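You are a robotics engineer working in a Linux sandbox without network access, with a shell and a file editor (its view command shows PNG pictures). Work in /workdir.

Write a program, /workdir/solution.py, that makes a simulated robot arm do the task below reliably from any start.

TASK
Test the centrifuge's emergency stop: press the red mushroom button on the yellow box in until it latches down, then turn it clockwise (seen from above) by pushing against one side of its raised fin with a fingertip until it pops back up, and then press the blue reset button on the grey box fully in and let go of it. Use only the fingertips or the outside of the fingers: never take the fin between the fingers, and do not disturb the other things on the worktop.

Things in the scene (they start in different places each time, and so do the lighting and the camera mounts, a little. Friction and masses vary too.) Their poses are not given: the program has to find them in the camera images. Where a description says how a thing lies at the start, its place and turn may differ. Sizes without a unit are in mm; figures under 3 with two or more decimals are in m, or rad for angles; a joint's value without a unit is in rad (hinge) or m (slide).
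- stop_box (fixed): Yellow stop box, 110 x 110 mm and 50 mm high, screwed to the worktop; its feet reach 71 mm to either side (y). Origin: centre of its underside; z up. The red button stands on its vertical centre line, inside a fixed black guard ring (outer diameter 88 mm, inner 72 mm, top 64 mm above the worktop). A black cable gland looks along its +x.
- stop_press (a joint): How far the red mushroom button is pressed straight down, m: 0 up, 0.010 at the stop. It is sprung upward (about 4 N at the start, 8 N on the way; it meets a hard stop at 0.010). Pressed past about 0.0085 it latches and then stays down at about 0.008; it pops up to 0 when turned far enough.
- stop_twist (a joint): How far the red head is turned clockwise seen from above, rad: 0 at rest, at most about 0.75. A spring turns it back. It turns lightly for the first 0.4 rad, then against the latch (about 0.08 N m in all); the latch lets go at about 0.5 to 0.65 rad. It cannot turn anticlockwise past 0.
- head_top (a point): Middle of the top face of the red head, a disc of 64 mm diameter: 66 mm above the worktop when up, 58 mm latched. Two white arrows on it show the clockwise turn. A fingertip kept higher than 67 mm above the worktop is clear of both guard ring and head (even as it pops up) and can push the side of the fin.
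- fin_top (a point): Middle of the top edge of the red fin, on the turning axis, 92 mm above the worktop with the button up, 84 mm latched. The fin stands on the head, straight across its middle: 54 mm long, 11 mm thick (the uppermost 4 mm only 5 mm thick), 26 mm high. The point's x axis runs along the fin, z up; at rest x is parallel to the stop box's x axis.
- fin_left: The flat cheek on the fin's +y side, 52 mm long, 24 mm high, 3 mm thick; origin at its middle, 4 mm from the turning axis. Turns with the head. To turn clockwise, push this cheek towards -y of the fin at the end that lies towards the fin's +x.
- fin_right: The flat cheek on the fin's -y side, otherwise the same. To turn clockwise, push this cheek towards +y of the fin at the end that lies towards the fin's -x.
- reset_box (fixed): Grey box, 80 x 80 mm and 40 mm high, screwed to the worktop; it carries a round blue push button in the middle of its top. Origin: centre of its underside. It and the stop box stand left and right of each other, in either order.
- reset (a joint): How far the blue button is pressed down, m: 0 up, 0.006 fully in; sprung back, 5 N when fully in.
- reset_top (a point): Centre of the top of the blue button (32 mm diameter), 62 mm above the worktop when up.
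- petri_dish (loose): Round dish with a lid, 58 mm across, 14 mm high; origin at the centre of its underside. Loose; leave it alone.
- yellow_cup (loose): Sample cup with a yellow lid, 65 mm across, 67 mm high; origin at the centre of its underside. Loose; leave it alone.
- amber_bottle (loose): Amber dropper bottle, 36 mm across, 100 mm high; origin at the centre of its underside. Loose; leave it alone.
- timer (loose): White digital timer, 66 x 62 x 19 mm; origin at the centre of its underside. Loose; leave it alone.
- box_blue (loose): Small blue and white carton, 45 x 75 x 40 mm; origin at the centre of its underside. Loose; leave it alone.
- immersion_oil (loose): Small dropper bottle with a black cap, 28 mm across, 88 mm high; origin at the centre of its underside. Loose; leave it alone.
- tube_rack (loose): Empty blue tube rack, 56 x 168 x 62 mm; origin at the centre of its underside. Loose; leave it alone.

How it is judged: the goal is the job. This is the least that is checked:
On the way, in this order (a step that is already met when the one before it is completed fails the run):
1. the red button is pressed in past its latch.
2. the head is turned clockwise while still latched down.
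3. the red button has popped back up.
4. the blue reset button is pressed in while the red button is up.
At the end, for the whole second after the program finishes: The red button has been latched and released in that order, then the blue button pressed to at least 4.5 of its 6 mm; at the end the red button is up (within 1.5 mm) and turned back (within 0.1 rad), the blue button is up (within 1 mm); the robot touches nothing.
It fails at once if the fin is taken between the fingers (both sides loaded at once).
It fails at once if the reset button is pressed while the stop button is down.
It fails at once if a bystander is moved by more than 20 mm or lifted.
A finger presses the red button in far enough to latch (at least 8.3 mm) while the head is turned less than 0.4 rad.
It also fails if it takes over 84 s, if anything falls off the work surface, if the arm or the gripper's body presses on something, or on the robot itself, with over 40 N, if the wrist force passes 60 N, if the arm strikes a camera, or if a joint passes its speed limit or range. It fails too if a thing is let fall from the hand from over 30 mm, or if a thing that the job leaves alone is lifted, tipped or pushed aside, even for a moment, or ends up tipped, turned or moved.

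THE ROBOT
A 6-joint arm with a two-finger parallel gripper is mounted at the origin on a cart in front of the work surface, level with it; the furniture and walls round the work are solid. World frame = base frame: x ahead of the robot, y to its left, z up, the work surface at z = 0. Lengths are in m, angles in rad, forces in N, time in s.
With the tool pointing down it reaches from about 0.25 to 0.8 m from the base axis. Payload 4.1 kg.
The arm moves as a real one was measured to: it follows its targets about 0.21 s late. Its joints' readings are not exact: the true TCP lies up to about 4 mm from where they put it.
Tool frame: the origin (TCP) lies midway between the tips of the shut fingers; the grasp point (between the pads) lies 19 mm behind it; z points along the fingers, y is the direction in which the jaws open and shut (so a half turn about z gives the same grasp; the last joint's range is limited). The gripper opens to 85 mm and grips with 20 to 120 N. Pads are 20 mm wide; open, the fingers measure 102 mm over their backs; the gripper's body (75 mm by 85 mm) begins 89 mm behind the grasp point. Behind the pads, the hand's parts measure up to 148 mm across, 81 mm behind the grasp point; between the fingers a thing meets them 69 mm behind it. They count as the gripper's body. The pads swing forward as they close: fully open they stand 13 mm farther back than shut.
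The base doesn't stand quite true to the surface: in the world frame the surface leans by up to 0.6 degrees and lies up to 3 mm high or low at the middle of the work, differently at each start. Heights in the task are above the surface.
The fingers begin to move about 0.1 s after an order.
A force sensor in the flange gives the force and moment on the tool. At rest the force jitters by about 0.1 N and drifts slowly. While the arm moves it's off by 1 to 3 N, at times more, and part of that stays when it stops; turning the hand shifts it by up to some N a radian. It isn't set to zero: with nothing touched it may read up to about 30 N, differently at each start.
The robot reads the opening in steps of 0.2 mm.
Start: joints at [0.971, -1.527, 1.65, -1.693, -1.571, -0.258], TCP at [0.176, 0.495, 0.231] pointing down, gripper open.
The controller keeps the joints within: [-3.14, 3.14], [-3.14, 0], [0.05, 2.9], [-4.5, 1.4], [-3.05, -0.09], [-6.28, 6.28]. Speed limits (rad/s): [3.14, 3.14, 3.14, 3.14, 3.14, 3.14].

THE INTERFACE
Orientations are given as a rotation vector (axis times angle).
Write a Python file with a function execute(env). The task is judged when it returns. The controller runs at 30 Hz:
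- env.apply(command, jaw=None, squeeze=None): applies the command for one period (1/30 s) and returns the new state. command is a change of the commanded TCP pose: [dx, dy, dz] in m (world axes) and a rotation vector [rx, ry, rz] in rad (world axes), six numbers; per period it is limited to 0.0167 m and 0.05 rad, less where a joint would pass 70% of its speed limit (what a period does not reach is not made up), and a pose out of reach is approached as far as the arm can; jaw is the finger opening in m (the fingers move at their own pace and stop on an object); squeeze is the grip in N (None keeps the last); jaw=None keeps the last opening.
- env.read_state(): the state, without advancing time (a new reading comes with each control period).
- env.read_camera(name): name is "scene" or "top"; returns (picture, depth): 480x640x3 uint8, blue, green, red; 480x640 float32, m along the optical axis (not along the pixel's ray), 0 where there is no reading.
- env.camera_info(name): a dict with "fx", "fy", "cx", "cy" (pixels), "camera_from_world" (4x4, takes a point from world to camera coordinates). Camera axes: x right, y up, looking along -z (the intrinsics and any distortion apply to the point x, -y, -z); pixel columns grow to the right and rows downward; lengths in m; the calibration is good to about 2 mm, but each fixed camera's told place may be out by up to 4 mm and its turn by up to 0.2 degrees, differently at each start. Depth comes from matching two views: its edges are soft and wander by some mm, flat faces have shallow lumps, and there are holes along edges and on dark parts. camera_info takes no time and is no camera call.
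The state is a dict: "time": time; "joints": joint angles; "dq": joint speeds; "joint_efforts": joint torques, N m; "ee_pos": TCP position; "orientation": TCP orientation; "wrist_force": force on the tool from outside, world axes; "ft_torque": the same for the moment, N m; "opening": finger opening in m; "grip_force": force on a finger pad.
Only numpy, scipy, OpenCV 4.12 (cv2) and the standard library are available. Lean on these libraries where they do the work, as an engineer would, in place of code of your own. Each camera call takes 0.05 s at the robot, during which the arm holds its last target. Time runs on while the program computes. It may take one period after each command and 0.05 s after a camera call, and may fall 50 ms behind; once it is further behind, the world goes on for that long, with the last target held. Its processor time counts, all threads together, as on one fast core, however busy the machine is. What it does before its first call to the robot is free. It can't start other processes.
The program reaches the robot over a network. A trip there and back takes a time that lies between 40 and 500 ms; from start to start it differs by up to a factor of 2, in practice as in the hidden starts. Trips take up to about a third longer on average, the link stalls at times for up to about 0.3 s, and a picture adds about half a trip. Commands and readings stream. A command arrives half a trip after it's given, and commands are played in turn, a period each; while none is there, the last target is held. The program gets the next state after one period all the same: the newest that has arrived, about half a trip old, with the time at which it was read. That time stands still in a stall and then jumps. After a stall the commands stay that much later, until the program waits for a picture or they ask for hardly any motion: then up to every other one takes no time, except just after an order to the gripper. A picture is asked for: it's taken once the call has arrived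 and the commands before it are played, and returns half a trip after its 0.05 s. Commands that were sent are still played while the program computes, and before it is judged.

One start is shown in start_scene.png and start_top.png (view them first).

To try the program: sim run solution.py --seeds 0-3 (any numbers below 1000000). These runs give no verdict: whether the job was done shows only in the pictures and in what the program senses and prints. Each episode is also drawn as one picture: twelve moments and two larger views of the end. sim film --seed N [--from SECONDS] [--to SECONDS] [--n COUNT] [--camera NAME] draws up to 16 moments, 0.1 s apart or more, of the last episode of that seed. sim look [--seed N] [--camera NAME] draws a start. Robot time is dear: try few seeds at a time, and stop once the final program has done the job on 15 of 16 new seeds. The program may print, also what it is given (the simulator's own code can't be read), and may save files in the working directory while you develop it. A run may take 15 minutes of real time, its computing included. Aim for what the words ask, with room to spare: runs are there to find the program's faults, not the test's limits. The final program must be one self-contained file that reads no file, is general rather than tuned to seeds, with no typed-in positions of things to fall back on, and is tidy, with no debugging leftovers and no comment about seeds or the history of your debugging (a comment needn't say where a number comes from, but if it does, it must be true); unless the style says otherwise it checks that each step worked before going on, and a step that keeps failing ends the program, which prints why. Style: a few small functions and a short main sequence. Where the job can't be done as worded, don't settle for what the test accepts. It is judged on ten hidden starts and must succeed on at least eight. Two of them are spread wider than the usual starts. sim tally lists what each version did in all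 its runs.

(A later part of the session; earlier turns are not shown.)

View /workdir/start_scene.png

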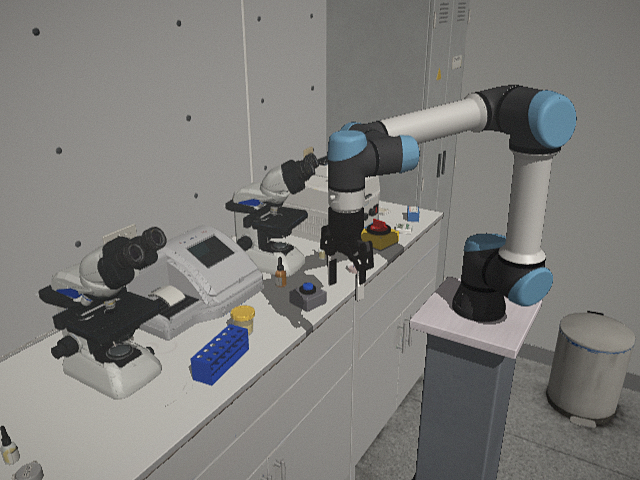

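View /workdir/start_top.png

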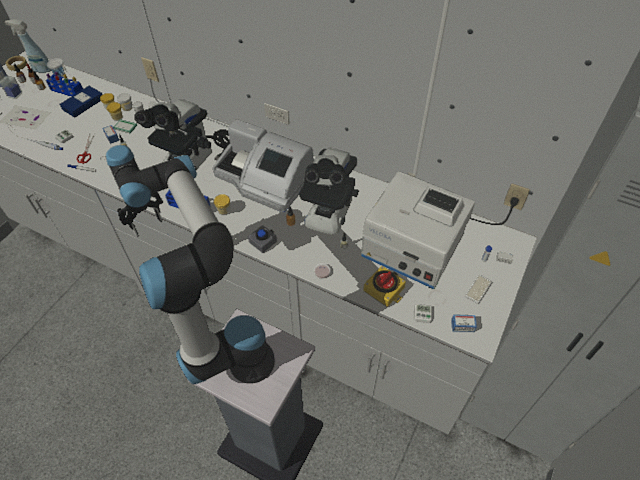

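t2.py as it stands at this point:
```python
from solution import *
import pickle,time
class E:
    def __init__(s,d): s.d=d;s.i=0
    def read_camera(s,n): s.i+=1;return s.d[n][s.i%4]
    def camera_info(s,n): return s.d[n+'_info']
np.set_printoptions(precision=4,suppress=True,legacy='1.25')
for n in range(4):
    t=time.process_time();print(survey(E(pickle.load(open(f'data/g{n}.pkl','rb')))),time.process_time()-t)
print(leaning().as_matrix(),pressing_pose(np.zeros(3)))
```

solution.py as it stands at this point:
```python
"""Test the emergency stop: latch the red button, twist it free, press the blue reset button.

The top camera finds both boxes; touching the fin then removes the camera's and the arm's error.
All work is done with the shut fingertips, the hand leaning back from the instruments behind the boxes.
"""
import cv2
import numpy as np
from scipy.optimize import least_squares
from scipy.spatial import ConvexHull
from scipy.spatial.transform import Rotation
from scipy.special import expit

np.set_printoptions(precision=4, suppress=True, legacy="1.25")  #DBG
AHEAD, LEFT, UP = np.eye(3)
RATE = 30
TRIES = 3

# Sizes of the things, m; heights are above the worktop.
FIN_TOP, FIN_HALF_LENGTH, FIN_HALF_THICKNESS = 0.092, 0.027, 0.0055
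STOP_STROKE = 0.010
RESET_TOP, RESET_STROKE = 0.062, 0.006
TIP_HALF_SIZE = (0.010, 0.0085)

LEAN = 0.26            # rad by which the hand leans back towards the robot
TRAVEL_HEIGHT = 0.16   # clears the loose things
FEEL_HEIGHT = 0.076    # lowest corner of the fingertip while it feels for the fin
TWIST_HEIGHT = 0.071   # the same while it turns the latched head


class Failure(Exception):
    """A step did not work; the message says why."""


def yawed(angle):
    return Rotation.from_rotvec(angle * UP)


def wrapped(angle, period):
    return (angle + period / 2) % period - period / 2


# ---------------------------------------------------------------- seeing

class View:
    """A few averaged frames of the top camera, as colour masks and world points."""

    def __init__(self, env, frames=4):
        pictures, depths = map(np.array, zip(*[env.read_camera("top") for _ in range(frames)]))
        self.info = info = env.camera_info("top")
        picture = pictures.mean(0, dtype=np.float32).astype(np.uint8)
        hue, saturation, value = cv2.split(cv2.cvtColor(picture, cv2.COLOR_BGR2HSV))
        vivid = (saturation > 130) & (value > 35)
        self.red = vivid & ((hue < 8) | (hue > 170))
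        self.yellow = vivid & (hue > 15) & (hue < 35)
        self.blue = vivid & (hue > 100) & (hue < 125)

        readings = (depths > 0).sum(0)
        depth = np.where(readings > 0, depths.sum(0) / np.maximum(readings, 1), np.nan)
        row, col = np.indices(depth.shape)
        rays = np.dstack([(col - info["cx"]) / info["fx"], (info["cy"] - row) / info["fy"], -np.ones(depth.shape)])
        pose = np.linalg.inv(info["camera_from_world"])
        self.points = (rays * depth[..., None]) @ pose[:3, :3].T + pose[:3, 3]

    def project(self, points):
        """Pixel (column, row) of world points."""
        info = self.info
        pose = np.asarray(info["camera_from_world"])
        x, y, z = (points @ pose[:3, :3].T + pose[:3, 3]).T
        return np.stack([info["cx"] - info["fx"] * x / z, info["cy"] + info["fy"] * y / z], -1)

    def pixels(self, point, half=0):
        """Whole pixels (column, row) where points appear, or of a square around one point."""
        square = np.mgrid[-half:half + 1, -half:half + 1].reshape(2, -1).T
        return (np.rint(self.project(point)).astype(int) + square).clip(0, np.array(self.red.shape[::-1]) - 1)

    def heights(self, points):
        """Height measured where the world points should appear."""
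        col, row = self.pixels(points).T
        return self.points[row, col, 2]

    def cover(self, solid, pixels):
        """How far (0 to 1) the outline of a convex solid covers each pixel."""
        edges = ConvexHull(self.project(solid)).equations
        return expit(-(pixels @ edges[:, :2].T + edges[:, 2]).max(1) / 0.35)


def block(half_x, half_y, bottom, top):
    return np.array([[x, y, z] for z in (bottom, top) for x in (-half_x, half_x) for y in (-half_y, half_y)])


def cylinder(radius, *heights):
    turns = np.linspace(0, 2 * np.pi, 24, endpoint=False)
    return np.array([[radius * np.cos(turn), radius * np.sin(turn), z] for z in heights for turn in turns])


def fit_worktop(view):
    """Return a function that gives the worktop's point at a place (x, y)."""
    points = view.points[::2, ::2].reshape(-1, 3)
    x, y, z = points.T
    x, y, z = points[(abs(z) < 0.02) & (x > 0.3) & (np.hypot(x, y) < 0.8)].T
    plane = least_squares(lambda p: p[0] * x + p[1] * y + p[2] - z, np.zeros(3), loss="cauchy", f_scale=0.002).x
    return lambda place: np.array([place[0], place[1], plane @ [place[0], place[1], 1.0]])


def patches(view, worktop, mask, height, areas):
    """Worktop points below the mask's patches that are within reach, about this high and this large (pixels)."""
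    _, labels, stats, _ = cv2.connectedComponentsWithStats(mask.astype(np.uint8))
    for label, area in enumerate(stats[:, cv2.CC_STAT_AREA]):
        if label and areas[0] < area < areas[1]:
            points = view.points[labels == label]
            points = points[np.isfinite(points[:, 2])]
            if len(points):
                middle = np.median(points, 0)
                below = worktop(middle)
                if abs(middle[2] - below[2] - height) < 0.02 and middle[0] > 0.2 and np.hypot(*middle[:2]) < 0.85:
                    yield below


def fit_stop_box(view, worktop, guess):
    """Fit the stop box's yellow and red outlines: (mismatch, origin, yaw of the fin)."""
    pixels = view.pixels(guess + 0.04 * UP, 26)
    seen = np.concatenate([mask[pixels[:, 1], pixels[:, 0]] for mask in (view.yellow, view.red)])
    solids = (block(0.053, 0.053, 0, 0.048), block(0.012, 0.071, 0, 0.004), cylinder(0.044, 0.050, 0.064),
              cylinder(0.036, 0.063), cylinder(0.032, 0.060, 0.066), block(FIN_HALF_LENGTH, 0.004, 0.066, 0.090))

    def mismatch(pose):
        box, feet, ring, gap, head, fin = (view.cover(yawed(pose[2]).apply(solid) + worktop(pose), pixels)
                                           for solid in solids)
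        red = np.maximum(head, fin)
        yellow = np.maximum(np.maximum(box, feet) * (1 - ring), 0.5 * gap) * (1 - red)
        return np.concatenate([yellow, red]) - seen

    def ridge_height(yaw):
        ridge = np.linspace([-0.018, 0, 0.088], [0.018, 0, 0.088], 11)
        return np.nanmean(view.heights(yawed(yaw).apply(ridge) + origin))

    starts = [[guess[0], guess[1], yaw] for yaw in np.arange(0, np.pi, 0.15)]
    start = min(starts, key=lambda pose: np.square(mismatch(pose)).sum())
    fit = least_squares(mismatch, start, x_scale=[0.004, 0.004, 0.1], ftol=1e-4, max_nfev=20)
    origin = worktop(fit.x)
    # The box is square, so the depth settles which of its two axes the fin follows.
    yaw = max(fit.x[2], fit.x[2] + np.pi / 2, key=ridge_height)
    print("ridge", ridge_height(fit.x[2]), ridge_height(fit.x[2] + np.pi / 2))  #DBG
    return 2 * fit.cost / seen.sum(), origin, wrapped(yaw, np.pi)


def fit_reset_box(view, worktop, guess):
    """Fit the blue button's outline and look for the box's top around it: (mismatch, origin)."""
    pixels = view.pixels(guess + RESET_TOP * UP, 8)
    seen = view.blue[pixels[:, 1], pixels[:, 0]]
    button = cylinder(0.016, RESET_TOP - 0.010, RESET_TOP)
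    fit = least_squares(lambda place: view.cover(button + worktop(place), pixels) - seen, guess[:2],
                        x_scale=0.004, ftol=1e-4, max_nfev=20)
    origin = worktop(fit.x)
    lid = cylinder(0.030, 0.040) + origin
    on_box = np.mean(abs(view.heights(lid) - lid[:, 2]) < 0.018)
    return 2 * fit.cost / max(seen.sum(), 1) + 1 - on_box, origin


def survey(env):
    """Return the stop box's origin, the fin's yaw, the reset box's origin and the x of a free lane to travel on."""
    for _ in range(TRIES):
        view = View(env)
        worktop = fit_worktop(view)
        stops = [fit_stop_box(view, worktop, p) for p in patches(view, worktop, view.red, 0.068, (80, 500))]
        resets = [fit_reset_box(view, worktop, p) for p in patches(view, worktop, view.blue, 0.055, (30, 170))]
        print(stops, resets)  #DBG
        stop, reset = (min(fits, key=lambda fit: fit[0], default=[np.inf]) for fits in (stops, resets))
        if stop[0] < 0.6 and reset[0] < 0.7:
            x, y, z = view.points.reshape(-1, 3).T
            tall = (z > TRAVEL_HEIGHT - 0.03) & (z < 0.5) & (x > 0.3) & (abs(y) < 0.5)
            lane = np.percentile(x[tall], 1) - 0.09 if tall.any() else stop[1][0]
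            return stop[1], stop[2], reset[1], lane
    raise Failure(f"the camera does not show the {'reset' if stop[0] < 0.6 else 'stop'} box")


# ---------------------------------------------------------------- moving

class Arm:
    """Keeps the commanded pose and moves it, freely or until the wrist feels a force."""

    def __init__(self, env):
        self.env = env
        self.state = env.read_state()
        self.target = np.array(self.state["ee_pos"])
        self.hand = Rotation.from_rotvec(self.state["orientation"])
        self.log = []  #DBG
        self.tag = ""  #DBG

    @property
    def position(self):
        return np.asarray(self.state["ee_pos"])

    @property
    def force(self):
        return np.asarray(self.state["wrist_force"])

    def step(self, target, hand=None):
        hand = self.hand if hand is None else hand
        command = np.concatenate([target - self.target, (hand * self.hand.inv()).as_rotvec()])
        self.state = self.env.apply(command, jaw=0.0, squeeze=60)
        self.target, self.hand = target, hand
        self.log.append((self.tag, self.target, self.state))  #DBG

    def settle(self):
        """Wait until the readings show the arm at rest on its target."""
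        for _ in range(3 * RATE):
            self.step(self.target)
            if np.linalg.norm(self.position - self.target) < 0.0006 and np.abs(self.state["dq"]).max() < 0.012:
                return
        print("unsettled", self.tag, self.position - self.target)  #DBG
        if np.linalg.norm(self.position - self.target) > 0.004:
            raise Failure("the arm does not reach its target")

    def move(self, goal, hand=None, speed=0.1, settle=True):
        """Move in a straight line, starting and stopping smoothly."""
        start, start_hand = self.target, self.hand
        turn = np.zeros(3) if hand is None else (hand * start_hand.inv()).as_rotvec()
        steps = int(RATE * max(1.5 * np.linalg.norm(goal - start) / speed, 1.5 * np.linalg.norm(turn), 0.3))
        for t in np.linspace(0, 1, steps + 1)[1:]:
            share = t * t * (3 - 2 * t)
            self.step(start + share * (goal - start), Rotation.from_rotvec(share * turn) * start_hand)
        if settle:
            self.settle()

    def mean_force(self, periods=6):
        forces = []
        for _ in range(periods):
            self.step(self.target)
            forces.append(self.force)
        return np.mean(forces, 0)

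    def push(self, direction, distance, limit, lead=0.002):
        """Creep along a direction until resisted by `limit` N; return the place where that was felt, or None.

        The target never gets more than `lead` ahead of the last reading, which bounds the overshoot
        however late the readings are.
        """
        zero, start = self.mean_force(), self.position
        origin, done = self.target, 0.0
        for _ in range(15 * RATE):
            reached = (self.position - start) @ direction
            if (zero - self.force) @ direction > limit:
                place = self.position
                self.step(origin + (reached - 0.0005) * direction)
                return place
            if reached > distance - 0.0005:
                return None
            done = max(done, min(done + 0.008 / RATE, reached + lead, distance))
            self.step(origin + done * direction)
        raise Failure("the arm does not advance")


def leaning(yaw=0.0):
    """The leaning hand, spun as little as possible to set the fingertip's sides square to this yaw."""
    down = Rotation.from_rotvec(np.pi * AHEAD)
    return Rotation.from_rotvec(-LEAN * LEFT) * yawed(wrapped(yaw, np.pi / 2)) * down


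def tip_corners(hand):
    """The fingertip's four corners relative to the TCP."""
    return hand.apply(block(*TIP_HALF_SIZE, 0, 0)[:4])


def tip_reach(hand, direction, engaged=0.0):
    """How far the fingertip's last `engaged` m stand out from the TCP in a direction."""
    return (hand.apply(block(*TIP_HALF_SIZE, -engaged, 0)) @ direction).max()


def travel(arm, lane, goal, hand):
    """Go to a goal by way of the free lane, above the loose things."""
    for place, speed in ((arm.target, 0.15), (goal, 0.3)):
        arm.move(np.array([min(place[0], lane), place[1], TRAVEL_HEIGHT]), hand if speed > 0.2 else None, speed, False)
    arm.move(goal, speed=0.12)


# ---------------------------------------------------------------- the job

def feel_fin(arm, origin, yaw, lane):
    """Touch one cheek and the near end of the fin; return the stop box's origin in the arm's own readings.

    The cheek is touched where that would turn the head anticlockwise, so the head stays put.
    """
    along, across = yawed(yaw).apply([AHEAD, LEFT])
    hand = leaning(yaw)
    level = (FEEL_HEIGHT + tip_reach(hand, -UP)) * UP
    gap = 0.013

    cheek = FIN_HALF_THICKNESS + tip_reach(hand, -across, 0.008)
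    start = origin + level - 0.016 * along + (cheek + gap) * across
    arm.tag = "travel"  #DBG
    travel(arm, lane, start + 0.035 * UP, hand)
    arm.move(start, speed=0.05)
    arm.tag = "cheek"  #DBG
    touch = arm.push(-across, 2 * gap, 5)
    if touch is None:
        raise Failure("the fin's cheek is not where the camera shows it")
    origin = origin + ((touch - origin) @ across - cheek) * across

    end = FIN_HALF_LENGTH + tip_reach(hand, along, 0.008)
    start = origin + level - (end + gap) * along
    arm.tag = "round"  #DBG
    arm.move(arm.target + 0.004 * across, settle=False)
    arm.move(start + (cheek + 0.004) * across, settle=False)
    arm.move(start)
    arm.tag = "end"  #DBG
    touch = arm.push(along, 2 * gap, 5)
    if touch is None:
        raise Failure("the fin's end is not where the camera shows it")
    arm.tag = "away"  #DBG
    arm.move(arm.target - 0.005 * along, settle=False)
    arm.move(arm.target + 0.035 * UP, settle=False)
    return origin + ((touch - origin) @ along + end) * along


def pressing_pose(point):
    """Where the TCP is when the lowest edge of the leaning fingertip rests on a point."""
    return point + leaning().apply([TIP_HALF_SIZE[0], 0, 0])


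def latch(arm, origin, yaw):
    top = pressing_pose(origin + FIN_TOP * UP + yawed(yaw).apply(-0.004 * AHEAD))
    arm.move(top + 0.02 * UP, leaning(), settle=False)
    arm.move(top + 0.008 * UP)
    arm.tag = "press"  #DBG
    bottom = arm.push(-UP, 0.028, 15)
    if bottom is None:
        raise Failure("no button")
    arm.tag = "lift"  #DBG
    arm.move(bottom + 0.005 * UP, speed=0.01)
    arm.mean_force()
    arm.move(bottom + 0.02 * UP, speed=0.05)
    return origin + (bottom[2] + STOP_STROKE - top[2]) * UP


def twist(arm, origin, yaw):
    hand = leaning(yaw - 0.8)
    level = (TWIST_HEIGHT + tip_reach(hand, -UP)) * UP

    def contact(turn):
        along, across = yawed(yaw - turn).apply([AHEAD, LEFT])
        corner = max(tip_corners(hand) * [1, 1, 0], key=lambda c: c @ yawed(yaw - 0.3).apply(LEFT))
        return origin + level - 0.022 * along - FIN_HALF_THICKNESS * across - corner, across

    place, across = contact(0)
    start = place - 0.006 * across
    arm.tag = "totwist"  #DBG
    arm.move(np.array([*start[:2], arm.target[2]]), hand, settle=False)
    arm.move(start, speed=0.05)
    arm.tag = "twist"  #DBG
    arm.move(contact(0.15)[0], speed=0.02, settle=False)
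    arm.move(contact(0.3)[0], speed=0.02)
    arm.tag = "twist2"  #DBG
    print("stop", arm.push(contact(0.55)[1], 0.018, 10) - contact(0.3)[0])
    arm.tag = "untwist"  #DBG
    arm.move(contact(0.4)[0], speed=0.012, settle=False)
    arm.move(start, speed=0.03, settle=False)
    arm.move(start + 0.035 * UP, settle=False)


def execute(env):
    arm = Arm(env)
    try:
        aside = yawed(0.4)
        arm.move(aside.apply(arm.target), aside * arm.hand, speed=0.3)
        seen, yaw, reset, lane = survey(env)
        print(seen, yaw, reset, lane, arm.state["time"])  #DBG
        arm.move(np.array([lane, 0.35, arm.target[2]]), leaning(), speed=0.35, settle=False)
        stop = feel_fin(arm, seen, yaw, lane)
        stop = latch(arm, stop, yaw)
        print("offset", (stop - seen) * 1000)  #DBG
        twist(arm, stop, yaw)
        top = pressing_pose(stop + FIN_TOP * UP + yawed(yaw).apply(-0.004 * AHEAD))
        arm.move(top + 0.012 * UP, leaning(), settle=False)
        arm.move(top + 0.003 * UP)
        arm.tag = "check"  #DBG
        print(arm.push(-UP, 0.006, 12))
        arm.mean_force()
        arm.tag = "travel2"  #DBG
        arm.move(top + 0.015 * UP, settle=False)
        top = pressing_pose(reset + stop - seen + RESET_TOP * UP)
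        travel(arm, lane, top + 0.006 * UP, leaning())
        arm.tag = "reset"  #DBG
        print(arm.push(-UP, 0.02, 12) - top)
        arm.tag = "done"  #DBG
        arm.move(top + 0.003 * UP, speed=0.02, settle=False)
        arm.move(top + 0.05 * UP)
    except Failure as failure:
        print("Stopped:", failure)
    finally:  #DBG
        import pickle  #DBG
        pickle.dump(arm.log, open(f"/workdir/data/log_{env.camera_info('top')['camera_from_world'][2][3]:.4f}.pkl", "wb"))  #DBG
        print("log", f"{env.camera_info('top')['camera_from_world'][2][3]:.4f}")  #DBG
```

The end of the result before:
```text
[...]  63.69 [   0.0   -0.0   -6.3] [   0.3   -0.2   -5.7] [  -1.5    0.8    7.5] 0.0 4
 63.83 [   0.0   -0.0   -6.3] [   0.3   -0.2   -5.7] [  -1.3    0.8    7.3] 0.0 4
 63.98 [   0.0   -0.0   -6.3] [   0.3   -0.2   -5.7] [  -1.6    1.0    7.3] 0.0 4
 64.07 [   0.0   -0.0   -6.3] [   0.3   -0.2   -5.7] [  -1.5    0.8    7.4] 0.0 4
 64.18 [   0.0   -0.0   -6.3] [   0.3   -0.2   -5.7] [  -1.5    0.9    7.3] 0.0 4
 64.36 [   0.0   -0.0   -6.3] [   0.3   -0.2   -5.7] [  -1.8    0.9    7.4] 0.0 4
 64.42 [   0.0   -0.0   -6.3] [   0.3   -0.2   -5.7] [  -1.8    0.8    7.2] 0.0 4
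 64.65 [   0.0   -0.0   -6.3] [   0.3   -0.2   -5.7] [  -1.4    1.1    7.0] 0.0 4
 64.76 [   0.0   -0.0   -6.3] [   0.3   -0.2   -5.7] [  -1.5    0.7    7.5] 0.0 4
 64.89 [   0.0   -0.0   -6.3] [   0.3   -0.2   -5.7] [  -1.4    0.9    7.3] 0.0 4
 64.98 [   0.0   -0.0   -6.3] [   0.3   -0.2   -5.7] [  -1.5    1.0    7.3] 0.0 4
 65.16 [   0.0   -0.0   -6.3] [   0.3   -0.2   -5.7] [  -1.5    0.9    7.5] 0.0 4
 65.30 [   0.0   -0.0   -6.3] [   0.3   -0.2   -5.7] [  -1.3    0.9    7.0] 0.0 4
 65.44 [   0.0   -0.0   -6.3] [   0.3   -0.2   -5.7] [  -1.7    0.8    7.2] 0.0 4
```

```bash
cd /workdir; python3 - <<'E'
s=open('solution.py').read()
head=s[:s.index('def survey(env):')]
head=head.replace('''LEAN = 0.26            # rad by which the hand leans back towards the robot
TRAVEL_HEIGHT = 0.16   # clears the loose things
''','''# Boxes around the shut hand and the wrist: half sizes along tool x and y, and from/to behind the TCP.
HAND_BOXES = np.array([[0.011, 0.018, 0.000, 0.035], [0.020, 0.045, 0.035, 0.070], [0.020, 0.074, 0.070, 0.125],
                       [0.038, 0.043, 0.105, 0.200], [0.045, 0.045, 0.200, 0.360]])

# Ways to lean the hand back towards the robot, the preferred first: (tilt, heading of the fingers), rad.
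LEANS = [(0.26, 0.0), (0.26, -0.6), (0.26, 0.6), (0.36, 0.0), (0.36, -0.6), (0.36, 0.6)]
ROOM = 0.015           # clearance that is enough between the hand and the instruments
SEARCH = 0.015         # largest error expected of the camera and the arm together
TRAVEL_HEIGHT = 0.16   # clears the loose things
''')
head=head.replace('import cv2\n','from collections import namedtuple\n\nimport cv2\n',1)
head=head.replace('''

class Failure(''','''
# A hand orientation, the TCP places to visit with it, and the direction of the push that each may start.
Plan = namedtuple("Plan", "hand places directions")


class Failure(''')
tail='''def survey(env):
    """Return the stop box's origin, the fin's yaw, the reset box's origin and points on the tall instruments."""
    for _ in range(TRIES):
        view = View(env)
        worktop = fit_worktop(view)
        stops = [fit_stop_box(view, worktop, p) for p in patches(view, worktop, view.red, 0.068, (80, 500))]
        resets = [fit_reset_box(view, worktop, p) for p in patches(view, worktop, view.blue, 0.055, (30, 170))]
        print(stops, resets)  #DBG
        stop, reset = (min(fits, key=lambda fit: fit[0], default=[np.inf]) for fits in (stops, resets))
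        if stop[0] < 0.6 and reset[0] < 0.7:
            points = view.points.reshape(-1, 3)
            x, y, z = points.T
            return stop[1], stop[2], reset[1], points[(z > 0.125) & (z < 0.5) & (x > 0.3) & (abs(y) < 0.6)]
    raise Failure(f"the camera does not show the {'reset' if stop[0] < 0.6 else 'stop'} box")


# ---------------------------------------------------------------- planning

def leaning(lean, yaw=None):
    """The hand in this lean; given a yaw, spun as little as will set the fingertip's sides square to it."""
    tilt, heading = lean
    spin = 0.0 if yaw is None else wrapped(yaw - heading, np.pi / 2)
    return Rotation.from_euler("ZYZX", [0, 0, 0, 0][:0] or [0, 0, 0], degrees=False) if False else \\
        yawed(heading) * Rotation.from_rotvec(-tilt * LEFT) * yawed(spin) * Rotation.from_rotvec(np.pi * AHEAD)


def tip_corner(hand, direction, engaged=0.0):
    """The point of the fingertip's last `engaged` m that leads in a direction, relative to the TCP."""
    corners = hand.apply(block(*TIP_HALF_SIZE, -engaged, 0))
    return corners[np.argmax(corners @ direction)]


def feel_plan(origin, yaw, lean):
    """Fingertip against a cheek, where a push turns the head anticlockwise into its stop; then against the end."""
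    along, across = yawed(yaw).apply([AHEAD, LEFT])
    hand = leaning(lean, yaw)
    axis = origin + (FEEL_HEIGHT - tip_corner(hand, -UP)[2]) * UP
    cheek = axis - 0.017 * along + (FIN_HALF_THICKNESS - tip_corner(hand, -across, 0.008) @ across) * across
    end = axis - (FIN_HALF_LENGTH + tip_corner(hand, along, 0.008) @ along) * along
    return Plan(hand, [cheek + SEARCH * across, end - SEARCH * along], [-across, along])


def press_plan(point, lean):
    """The fingertip's lowest edge on a point."""
    hand = leaning(lean)
    return Plan(hand, [point + hand.apply(TIP_HALF_SIZE[0] * AHEAD)], [-UP])


def twist_plan(origin, yaw, lean):
    """A corner of the fingertip beside the end of a cheek, then following it round to the head's stop."""
    hand = leaning(lean, yaw - 0.8)
    corner = tip_corner(hand, yawed(yaw - 0.3).apply(LEFT))
    axis = origin + [-corner[0], -corner[1], TWIST_HEIGHT - tip_corner(hand, -UP)[2]]
    places = [axis + yawed(yaw - turn).apply([-0.022, -FIN_HALF_THICKNESS - gap, 0])
              for turn, gap in ((0, 0.006), (0.15, 0), (0.35, 0), (0.75, 0))]
    return Plan(hand, places, [yawed(yaw - 0.55).apply(LEFT)])


def clearance(plan, obstacles):
    """Least distance from the hand to the obstacles, each of which also blocks what it hides below it."""
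    near = obstacles[np.linalg.norm((obstacles - plan.places[0])[:, :2], axis=1) < 0.2]
    near = np.vstack([near - drop * UP for drop in (0, 0.03, 0.06)])
    least = np.inf
    for place in plan.places:
        x, y, z = plan.hand.inv().apply(near - place).T
        for half_x, half_y, start, end in HAND_BOXES:
            outside = np.max([abs(x) - half_x, abs(y) - half_y, z + start, -z - end], axis=0)
            least = outside.min(initial=least)
    return least


def clearest(plans, obstacles):
    """The first plan with room enough, or else the one with the most."""
    rooms = []
    for plan in plans:
        rooms.append(clearance(plan, obstacles))
        if rooms[-1] > ROOM:
            break
    print("rooms", np.round(rooms, 3))  #DBG
    if max(rooms) < -0.005:
        raise Failure("there is no room for the hand")
    return plans[np.argmax(rooms)]


# ---------------------------------------------------------------- moving

class Arm:
    """Keeps the commanded pose and moves it, freely or until the wrist feels a force."""

    def __init__(self, env):
        self.env = env
        self.state = env.read_state()
        self.target = self.position
        self.hand = Rotation.from_rotvec(self.state["orientation"])
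        self.rest_force = self.force
        self.log = []  #DBG
        self.tag = ""  #DBG

    @property
    def position(self):
        return np.array(self.state["ee_pos"])

    @property
    def force(self):
        return np.array(self.state["wrist_force"])

    def step(self, target, hand=None):
        hand = self.hand if hand is None else hand
        command = np.concatenate([target - self.target, (hand * self.hand.inv()).as_rotvec()])
        self.state = self.env.apply(command, jaw=0.0, squeeze=60)
        self.target, self.hand = target, hand
        self.log.append((self.tag, self.target, self.state))  #DBG

    def settle(self):
        """Wait until the readings show the arm at rest on its target."""
        for _ in range(2 * RATE):
            self.step(self.target)
            if np.linalg.norm(self.position - self.target) < 0.001 and np.abs(self.state["dq"]).max() < 0.012:
                return
        print("unsettled", self.tag, self.position - self.target)  #DBG
        if np.linalg.norm(self.position - self.target) > 0.004:
            raise Failure("the arm does not reach its target")

    def move(self, goal, hand=None, speed=0.1, settle=False):
        """Move in a straight line, starting and stopping smoothly."""
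        start, start_hand = self.target, self.hand
        turn = np.zeros(3) if hand is None else (hand * start_hand.inv()).as_rotvec()
        seconds = max(1.5 * np.linalg.norm(goal - start) / speed, 1.25 * np.linalg.norm(turn), 0.3)
        for t in np.linspace(0, 1, int(RATE * seconds) + 2)[1:]:
            share = t * t * (3 - 2 * t)
            self.step(start + share * (goal - start), Rotation.from_rotvec(share * turn) * start_hand)
            if np.linalg.norm(self.force - self.rest_force) > 45:
                raise Failure("the hand has run into something")
        if settle:
            self.settle()

    def mean_force(self):
        forces = []
        for _ in range(6):
            self.step(self.target)
            forces.append(self.force)
        return np.mean(forces, 0)

    def force_at(self, place, speed=0.03):
        self.move(place, speed=speed, settle=True)
        return self.mean_force()

    def push(self, direction, distance, limit, lead):
        """Creep along a direction until resisted by `limit` N; return the place where that was felt, or None.

        The target never gets more than `lead` ahead of the last reading, which bounds the overshoot
        however late the readings are.
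        """
        zero, start, done = self.mean_force(), self.target, 0.0
        for _ in range(15 * RATE):
            place = self.position
            reached = (place - start) @ direction
            if (zero - self.force) @ direction > limit:
                self.step(start + reached * direction)
                return place
            if reached > distance:
                return None
            done = max(done, min(done + 0.008 / RATE, reached + lead))
            self.step(start + done * direction)
        raise Failure("the arm does not advance")


def hop(arm, place, hand, height):
    """Rise to a height, cross to above a place while turning the hand, and come down on it."""
    arm.move(np.array([*arm.target[:2], max(height, arm.target[2])]))
    arm.move(np.array([*place[:2], height]), hand)
    arm.move(place, speed=0.06, settle=True)


def travel(arm, place, hand, obstacles):
    """Go to above a place along a lane in front of the instruments, above the loose things."""
    lane = np.percentile(obstacles[:, 0], 1) - 0.09
    above = np.array([place[0] - 0.025, place[1], TRAVEL_HEIGHT])
    if arm.target[2] < TRAVEL_HEIGHT:
        arm.move(np.array([arm.target[0] - 0.015, arm.target[1], TRAVEL_HEIGHT]), speed=0.15)
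    arm.move(np.array([min(arm.target[0], lane), *arm.target[1:]]), speed=0.15)
    arm.move(np.array([min(above[0], lane), *above[1:]]), hand, speed=0.35)
    arm.move(above, speed=0.15)


# ---------------------------------------------------------------- the job

def feel_fin(arm, origin, yaw, obstacles):
    """Touch a cheek and an end of the fin; return how far it lies from where the camera put it."""
    plan = clearest([feel_plan(origin, side, lean) for side in (yaw, yaw + np.pi) for lean in LEANS], obstacles)
    arm.tag = "travel"  #DBG
    travel(arm, plan.places[0], plan.hand, obstacles)
    offset = np.zeros(3)
    for part, place, direction in zip(("cheek", "end"), plan.places, plan.directions):
        for _ in range(TRIES):
            arm.tag = "hop"  #DBG
            hop(arm, place + offset, plan.hand, place[2] + 0.03)
            arm.tag = part  #DBG
            touch = arm.push(direction, 2 * SEARCH, limit=5, lead=0.0035)
            if touch is not None:
                break
        else:
            raise Failure(f"the fin's {part} is not where the camera shows it")
        offset += ((touch - place) @ direction - SEARCH - FINGER_GIVE) * direction
        arm.move(touch - 0.005 * direction)
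    return offset


def latch(arm, plan):
    """Press the fin down to the hard stop until it stays down; return how much higher it is than planned."""
    top = plan.places[0]
    for _ in range(TRIES):
        arm.tag = "hop"  #DBG
        hop(arm, top + 0.009 * UP, plan.hand, top[2] + 0.014)
        free = arm.mean_force()
        arm.tag = "press"  #DBG
        bottom = arm.push(-UP, 0.018 + STOP_STROKE, limit=17, lead=0.0025)
        if bottom is None:
            continue
        arm.tag = "lift"  #DBG
        # Halfway back up, only an unlatched button still pushes on the finger.
        spring = (arm.force_at(bottom + 0.0055 * UP) - free)[2]
        print("latch", spring, bottom - top)  #DBG
        if spring < 3.5:
            return (bottom[2] + FINGER_GIVE + STOP_STROKE - top[2]) * UP
    raise Failure("the red button does not latch")


def twist(arm, plan):
    """Push the fin round to the head's stop, let the head rise, and let it turn back."""
    start, early, late, _ = plan.places
    direction = plan.directions[0]
    arm.tag = "hop"  #DBG
    hop(arm, start, plan.hand, start[2] + 0.028)
    arm.tag = "twist"  #DBG
    arm.move(early, speed=0.02)
    arm.move(late, speed=0.02, settle=True)
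    end = arm.push(direction, 0.018, limit=12, lead=0.003)
    print("twist end", None if end is None else (end - late) @ direction)  #DBG
    arm.tag = "untwist"  #DBG
    # The finger rises too, as its friction would otherwise hold the released head down.
    rise = 0.008 * UP
    arm.move(arm.target - 0.002 * direction + rise, speed=0.02)
    arm.move(late + rise, speed=0.025)
    arm.move(start + rise, speed=0.03)


def is_up(arm, plan):
    """Whether the red button's spring is felt just below its upper position."""
    top = plan.places[0]
    arm.tag = "hop"  #DBG
    hop(arm, top + 0.003 * UP, plan.hand, top[2] + 0.010)
    free = arm.mean_force()
    arm.tag = "check"  #DBG
    spring = (arm.force_at(top - 0.003 * UP) - free)[2]
    print("up", spring)  #DBG
    arm.move(top + 0.010 * UP, speed=0.05)
    return spring > 3


def release(arm, twisting, pressing):
    for _ in range(TRIES):
        twist(arm, twisting)
        if is_up(arm, pressing):
            return
    raise Failure("the red button does not pop up")


def reset(arm, plan, obstacles):
    """Press the blue button to its hard stop, check that it springs back, and let go."""
    top = plan.places[0]
    arm.tag = "travel"  #DBG
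    travel(arm, top, plan.hand, obstacles)
    for _ in range(TRIES):
        arm.move(top + 0.008 * UP, speed=0.12, settle=True)
        arm.tag = "reset"  #DBG
        bottom = arm.push(-UP, 0.016 + RESET_STROKE, limit=12, lead=0.0025)
        if bottom is None:
            continue
        arm.tag = "reset2"  #DBG
        spring = (arm.force_at(bottom + 0.0025 * UP) - arm.force_at(bottom + 0.010 * UP))[2]
        print("reset", spring, bottom - top)  #DBG
        if spring > 1.5:
            return
    raise Failure("the blue button's spring is not felt")


def test_emergency_stop(env, arm):
    aside = yawed(0.4)
    arm.move(aside.apply(arm.target), aside * arm.hand, speed=0.3)
    stop_box, yaw, reset_box, obstacles = survey(env)
    arm.move(yawed(-1.0).apply(arm.target), leaning(LEANS[0]), speed=0.4)

    offset = feel_fin(arm, stop_box, yaw, obstacles)
    fin_top = stop_box + FIN_TOP * UP + yawed(yaw).apply(-0.004 * AHEAD)
    pressing = clearest([press_plan(fin_top + offset, lean) for lean in LEANS], obstacles + offset)
    height_error = latch(arm, pressing)
    pressing = pressing._replace(places=pressing.places + height_error)
    offset += height_error
    obstacles += offset
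    print("offset", offset * 1000)  #DBG

    twists = [twist_plan(stop_box + offset, side, lean) for lean in LEANS for side in (yaw, yaw + np.pi)]
    release(arm, clearest(twists, obstacles), pressing)

    presses = [press_plan(reset_box + offset + RESET_TOP * UP, lean) for lean in LEANS]
    reset(arm, clearest(presses, obstacles), obstacles)


def execute(env):
    arm = Arm(env)
    try:
        test_emergency_stop(env, arm)
        print("Done: latched, released and reset.")
    except Failure as failure:
        print(f"Stopped: {failure}.")
    for _ in range(RATE // 2):
        arm.step(arm.target + arm.hand.apply(-0.003 * UP))
    import pickle  #DBG
    pickle.dump(arm.log, open(f"/workdir/data/log_{env.camera_info('top')['camera_from_world'][2][3]:.4f}.pkl", "wb"))  #DBG
    print("log", f"{env.camera_info('top')['camera_from_world'][2][3]:.4f}")  #DBG
'''
tail=tail.replace('''Rotation.from_euler("ZYZX", [0, 0, 0, 0][:0] or [0, 0, 0], degrees=False) if False else \\
        ''','')
head=head.replace('TIP_HALF_SIZE = (0.010, 0.0085)\n','TIP_HALF_SIZE = (0.010, 0.0085)\nFINGER_GIVE = 0.0007   # how far the fingers have bent when a touch is noticed\n')
open('solution.py','w').write(head+tail)
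E
cat > t2.py <<'E'
from solution import *
import pickle,time
class E:
    def __init__(s,d): s.d=d;s.i=0
    def read_camera(s,n): s.i+=1;return s.d[n][s.i%4]
    def camera_info(s,n): return s.d[n+'_info']
for n in range(4):
    o,yaw,r,ob=survey(E(pickle.load(open(f'data/g{n}.pkl','rb'))))
    ob=ob[ob[:,0]>.45]
    t=time.process_time()
    for name,pl in dict(feel=[feel_plan(o,s,l) for s in (yaw,yaw+np.pi) for l in LEANS],press=[press_plan(o+FIN_TOP*UP+yawed(yaw).apply(-0.004 * AHEAD),l) for l in LEANS],twist=[twist_plan(o,s,l) for l in LEANS for s in (yaw,yaw+np.pi)],reset=[press_plan(r+RESET_TOP*UP,l) for l in LEANS]).items():
        print(name,[round(1e3*clearance(p,ob)) for p in pl])
    print(time.process_time()-t)
E
python3 t2.py
```

```text
ridge 0.07813627255262863 0.07140929707285588
[(0.17597447268987534, array([ 0.5378, -0.1076,  0.0001]), 0.9139355543581913)] [(1.576726595355989, array([0.4561, 0.4651, 0.0007])), (0.07291169407707776, array([0.4516, 0.1968, 0.0002]))]
feel [19, 19, -3, 20, 19, 0, -9, -7, -19, -7, -4, -20]
press [-2, 10, -19, 2, 11, -14]
twist [-5, -5, -7, -5, -6, -8, -2, 0, -3, 0, -4, -3]
reset [81, 109, 59, 99, 113, 60]
0.06690343399999987
ridge 0.08175520573165652 0.07393817333581955
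[(0.23425836197688574, array([0.4926, 0.2454, 0.0039]), -0.0010654634418021391)] [(0.08430738557116335, array([ 0.5213, -0.1094,  0.0018]))]
feel [96, 95, 93, 97, 97, 93, 43, 44, 39, 44, 49, 37]
press [72, 94, 77, 74, 94, 77]
twist [80, 69, 116, 71, 78, 67, 82, 71, 119, 71, 78, 67]
reset [10, 26, -11, 13, 28, -7]
0.04964549099999993
ridge 0.08093285020152004 0.06829014106919168
[(0.17246273825955097, array([ 0.4587, -0.2603, -0.0019]), -0.2502652328810182)] [(1.4321730626001692, array([ 0.496 ,  0.4974, -0.0003])), (0.07340340464445427, array([ 0.4715,  0.2775, -0.0009]))]
feel [51, 50, 20, 51, 51, 25, 6, 3, -16, 9, 6, -11]
press [51, 20, 22, 50, 25, 24]
twist [44, 13, 28, -4, 40, 8, 46, 17, 32, 2, 42, 13]
reset [91, 133, 110, 92, 135, 110]
0.06240753600000004
ridge 0.07517443734566708 0.06919671734169519
[(0.16939000689742506, array([ 0.4839, -0.1916, -0.0026]), 0.014568670399250472)] [(2.1759374774257254, array([0.4533, 0.6603, 0.0041])), (0.08480449672025725, array([0.4785, 0.1979, 0.0006]))]
feel [59, 60, 57, 60, 63, 60, 6, 6, 3, 7, 6, 4]
press [41, 26, 17, 43, 27, 20]
twist [30, 4, 29, 10, 26, -1, 34, 8, 33, 14, 29, 3]
reset [70, 99, 51, 80, 98, 51]
0.058043778000000046
```

```bash
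cd /workdir; python3 - <<'E'
s=open('solution.py').read()
a=s.index('HAND_BOXES =');b=s.index('\n\n',a)
s=s[:a]+'''HAND_BOXES = np.array([[0.011, 0.012, 0.000, 0.025], [0.020, 0.033, 0.025, 0.105], [0.015, 0.052, 0.035, 0.065],
                       [0.015, 0.070, 0.065, 0.120], [0.038, 0.043, 0.105, 0.200], [0.045, 0.045, 0.200, 0.360]])'''+s[b:]
s=s.replace('def twist_plan(origin, yaw, lean):','def twist_plan(origin, yaw, lean, skew):').replace('leaning(lean, yaw - 0.8)','leaning(lean, yaw - skew)').replace('yawed(yaw - 0.3).apply(LEFT))','yawed(yaw - 0.35).apply(LEFT))')
open('solution.py','w').write(s)
E
cat > t3.py <<'E'
exec(open('t2.py').read().split('for n in')[0])
o,yaw,r,ob=survey(E(pickle.load(open(f'data/g0.pkl','rb'))));ob=ob[ob[:,0]>.45]
for l in [(t,h) for t in (.26,.36) for h in (0,-.5,-1,.5)]:
    print(l,'feel',[round(1e3*clearance(feel_plan(o,s,l),ob)) for s in (yaw,yaw+np.pi)],'press',round(1e3*clearance(press_plan(o+FIN_TOP*UP+yawed(yaw).apply(-0.004 * AHEAD),l),ob)),'tw',[round(1e3*clearance(twist_plan(o,s,l,k),ob)) for s in (yaw,yaw+np.pi) for k in (.8,1.1,1.4)])
p=twist_plan(o,yaw,(.26,0),.8);print([(q-o)*1e3 for q in p.places])
p=twist_plan(o,yaw+np.pi,(.26,0),.8);print([(q-o)*1e3 for q in p.places])
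E
python3 t3.py
```

```text
ridge 0.07813627255262863 0.07140929707285588
[(0.17597447268987534, array([ 0.5378, -0.1076,  0.0001]), 0.9139355543581913)] [(1.576726595355989, array([0.4561, 0.4651, 0.0007])), (0.07291169407707776, array([0.4516, 0.1968, 0.0002]))]
(0.26, 0) feel [16, -9] press -2 tw [-7, 0, -1, -2, 6, 11]
(0.26, -0.5) feel [17, -5] press 8 tw [-7, 0, 0, -2, 7, 13]
(0.26, -1) feel [17, -22] press 11 tw [-10, -14, -1, 6, -7, -8]
(0.26, 0.5) feel [0, -18] press -12 tw [-7, -2, -15, -4, 1, -8]
(0.36, 0) feel [18, -8] press 0 tw [-3, 2, 2, 0, 8, 12]
(0.36, -0.5) feel [18, -5] press 10 tw [-4, 2, 3, 3, 9, 13]
(0.36, -1) feel [18, -13] press 13 tw [-6, -14, 2, 6, 4, -4]
(0.36, 0.5) feel [5, -18] press -10 tw [-5, 0, -14, -3, 4, -10]
[array([  6.2082, -31.7524,  73.8026]), array([ -1.5468, -26.4986,  73.8026]), array([ -5.1185, -23.7157,  73.8026]), array([-10.2723, -16.3247,  73.8026])]
[array([-6.2082, 31.7524, 73.8026]), array([ 1.5468, 26.4986, 73.8026]), array([ 5.1185, 23.7157, 73.8026]), array([10.2723, 16.3247, 73.8026])]
```

```bash
cd /workdir; python3 - <<'E'
s=open('solution.py').read()
def rep(a,b):
    global s
    assert a in s,a
    s=s.replace(a,b)
a=s.index('# Ways to lean');b=s.index('ROOM =')
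s=s[:a]+'''TILT = 0.26                    # rad by which the hand leans back towards the robot
HEADINGS = (0, -0.5, 0.5, -1)  # directions in which the leaning fingers may point, the preferred first
SKEWS = (0.8, 1.1, 1.4)        # turns of the fingertip against the fin at which one corner leads all the way
'''+s[b:]
rep('TWIST_HEIGHT = 0.071','TWIST_HEIGHT = 0.070')
rep('''def leaning(lean, yaw=None):
    """The hand in this lean; given a yaw, spun as little as will set the fingertip's sides square to it."""
    tilt, heading = lean
''','''def leaning(heading, yaw=None):
    """The leaning hand; given a yaw, spun as little as will set the fingertip's sides square to it."""
''')
rep('-tilt *','-TILT *')
import re
s=re.sub(r'\blean\b(?=[,)]| in )','heading',s).replace('LEANS','HEADINGS')
rep('[-0.022,','[-0.021,')
rep('''twist_plan(stop_box + offset, side, heading) for heading in HEADINGS for side in (yaw, yaw + np.pi)]''','''twist_plan(stop_box + offset, side, heading, skew)
              for heading in HEADINGS for skew in SKEWS for side in (yaw, yaw + np.pi)]''')
open('solution.py','w').write(s)
E
grep -n "lean" solution.py; sim run solution.py --seeds 0-2
```

```text
4:All work is done with the shut fingertips, the hand leaning back from the instruments behind the boxes.
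31:TILT = 0.26                    # rad by which the hand leans back towards the robot
32:HEADINGS = (0, -0.5, 0.5, -1)  # directions in which the leaning fingers may point, the preferred first
192:def leaning(heading, yaw=None):
193:    """The leaning hand; given a yaw, spun as little as will set the fingertip's sides square to it."""
207:    hand = leaning(heading, yaw)
216:    hand = leaning(heading)
222:    hand = leaning(heading, yaw - skew)
463:    arm.move(yawed(-1.0).apply(arm.target), leaning(HEADINGS[0]), speed=0.4)
seed 0: ran (50.89 s, 0.14 s of it while the program computed)
  peaks (forces smoothed over 0.04 s; joint_speed as a share of its limit): {'wrist_N': 33.15, 'joint_speed': 0.36}
  printed:
    ridge 0.08489436532954592 0.07646243638690953
    [(0.23417879928610885, array([0.4924, 0.2452, 0.0041]), 0.008730034106496642)] [(0.08426702518233742, array([ 0.521 , -0.1095,  0.0021]))]
    rooms [0.055]
    rooms [0.074]
    latch -0.6993584416787684 [ 0.0009  0.0003 -0.0099]
    offset [-3.1231 -2.3622  0.7514]
    rooms [0.081]
    twist end 0.011597250543548694
    up 7.219812843712139
    rooms [0.009 0.022]
    reset 3.8554694286655176 [ 0.0002 -0.0001 -0.0064]
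    Done: latched, released and reset.
    log -1.7957
seed 1: ran (53.03 s, 0.14 s of it while the program computed)
  peaks (forces smoothed over 0.04 s; joint_speed as a share of its limit): {'wrist_N': 34.1, 'joint_speed': 0.35}
  printed:
    ridge 0.07995000046007354 0.07192074488116919
    [(0.1779615131770156, array([ 0.5377, -0.1076,  0.0002]), 0.9138704832229188)] [(0.07296492932161769, array([0.4513, 0.1965, 0.0008]))]
    rooms [0.015 0.016]
    rooms [-0.003  0.005 -0.014  0.01 ]
    latch -0.5534449781574153 [ 0.0008 -0.0005 -0.0101]
    offset [ 4.9029 -7.3753  0.6384]
    rooms [-0.007 -0.001 -0.002  0.006 -0.001  0.012 -0.007 -0.002 -0.002  0.005
     -0.001  0.014 -0.008 -0.006 -0.004 -0.    -0.015 -0.01  -0.009  0.006
     -0.014 -0.006 -0.001 -0.007]
    twist end 0.017988500861007305
    up 6.857444358114163
    rooms [0.083]
    reset 3.687943296692639 [ 0.0002  0.     -0.0066]
    Done: latched, released and reset.
    log -1.8034
seed 2: ran (58.18 s, 0.13 s of it while the program computed)
  peaks (forces smoothed over 0.04 s; joint_speed as a share of its limit): {'wrist_N': 37.53, 'joint_speed': 0.39}
  printed:
    ridge 0.07632501164949014 0.0721695034271653
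    [(0.1650525488685653, array([ 0.4837, -0.1916, -0.0024]), 0.014078320579784531)] [(0.08482129189107845, array([0.4781, 0.1976, 0.0011]))]
    rooms [0.058]
    rooms [0.04]
    latch -0.9754131306592679 [ 0.0007 -0.0005 -0.0098]
    offset [-7.4656 -7.3215  0.8778]
    rooms [0.031]
    twist end 0.011792850097178884
    up 7.044926237066739
    rooms [0.068]
    reset 3.1179767370260496 [ 0.0002  0.0001 -0.007 ]
    Done: latched, released and reset.
    log -1.8272
seed 0 drawn, picture: /workdir/pics/film_9_0.png
seed 1 drawn, picture: /workdir/pics/film_9_1.png
seed 2 drawn, picture: /workdir/pics/film_9_2.png
3 run
```

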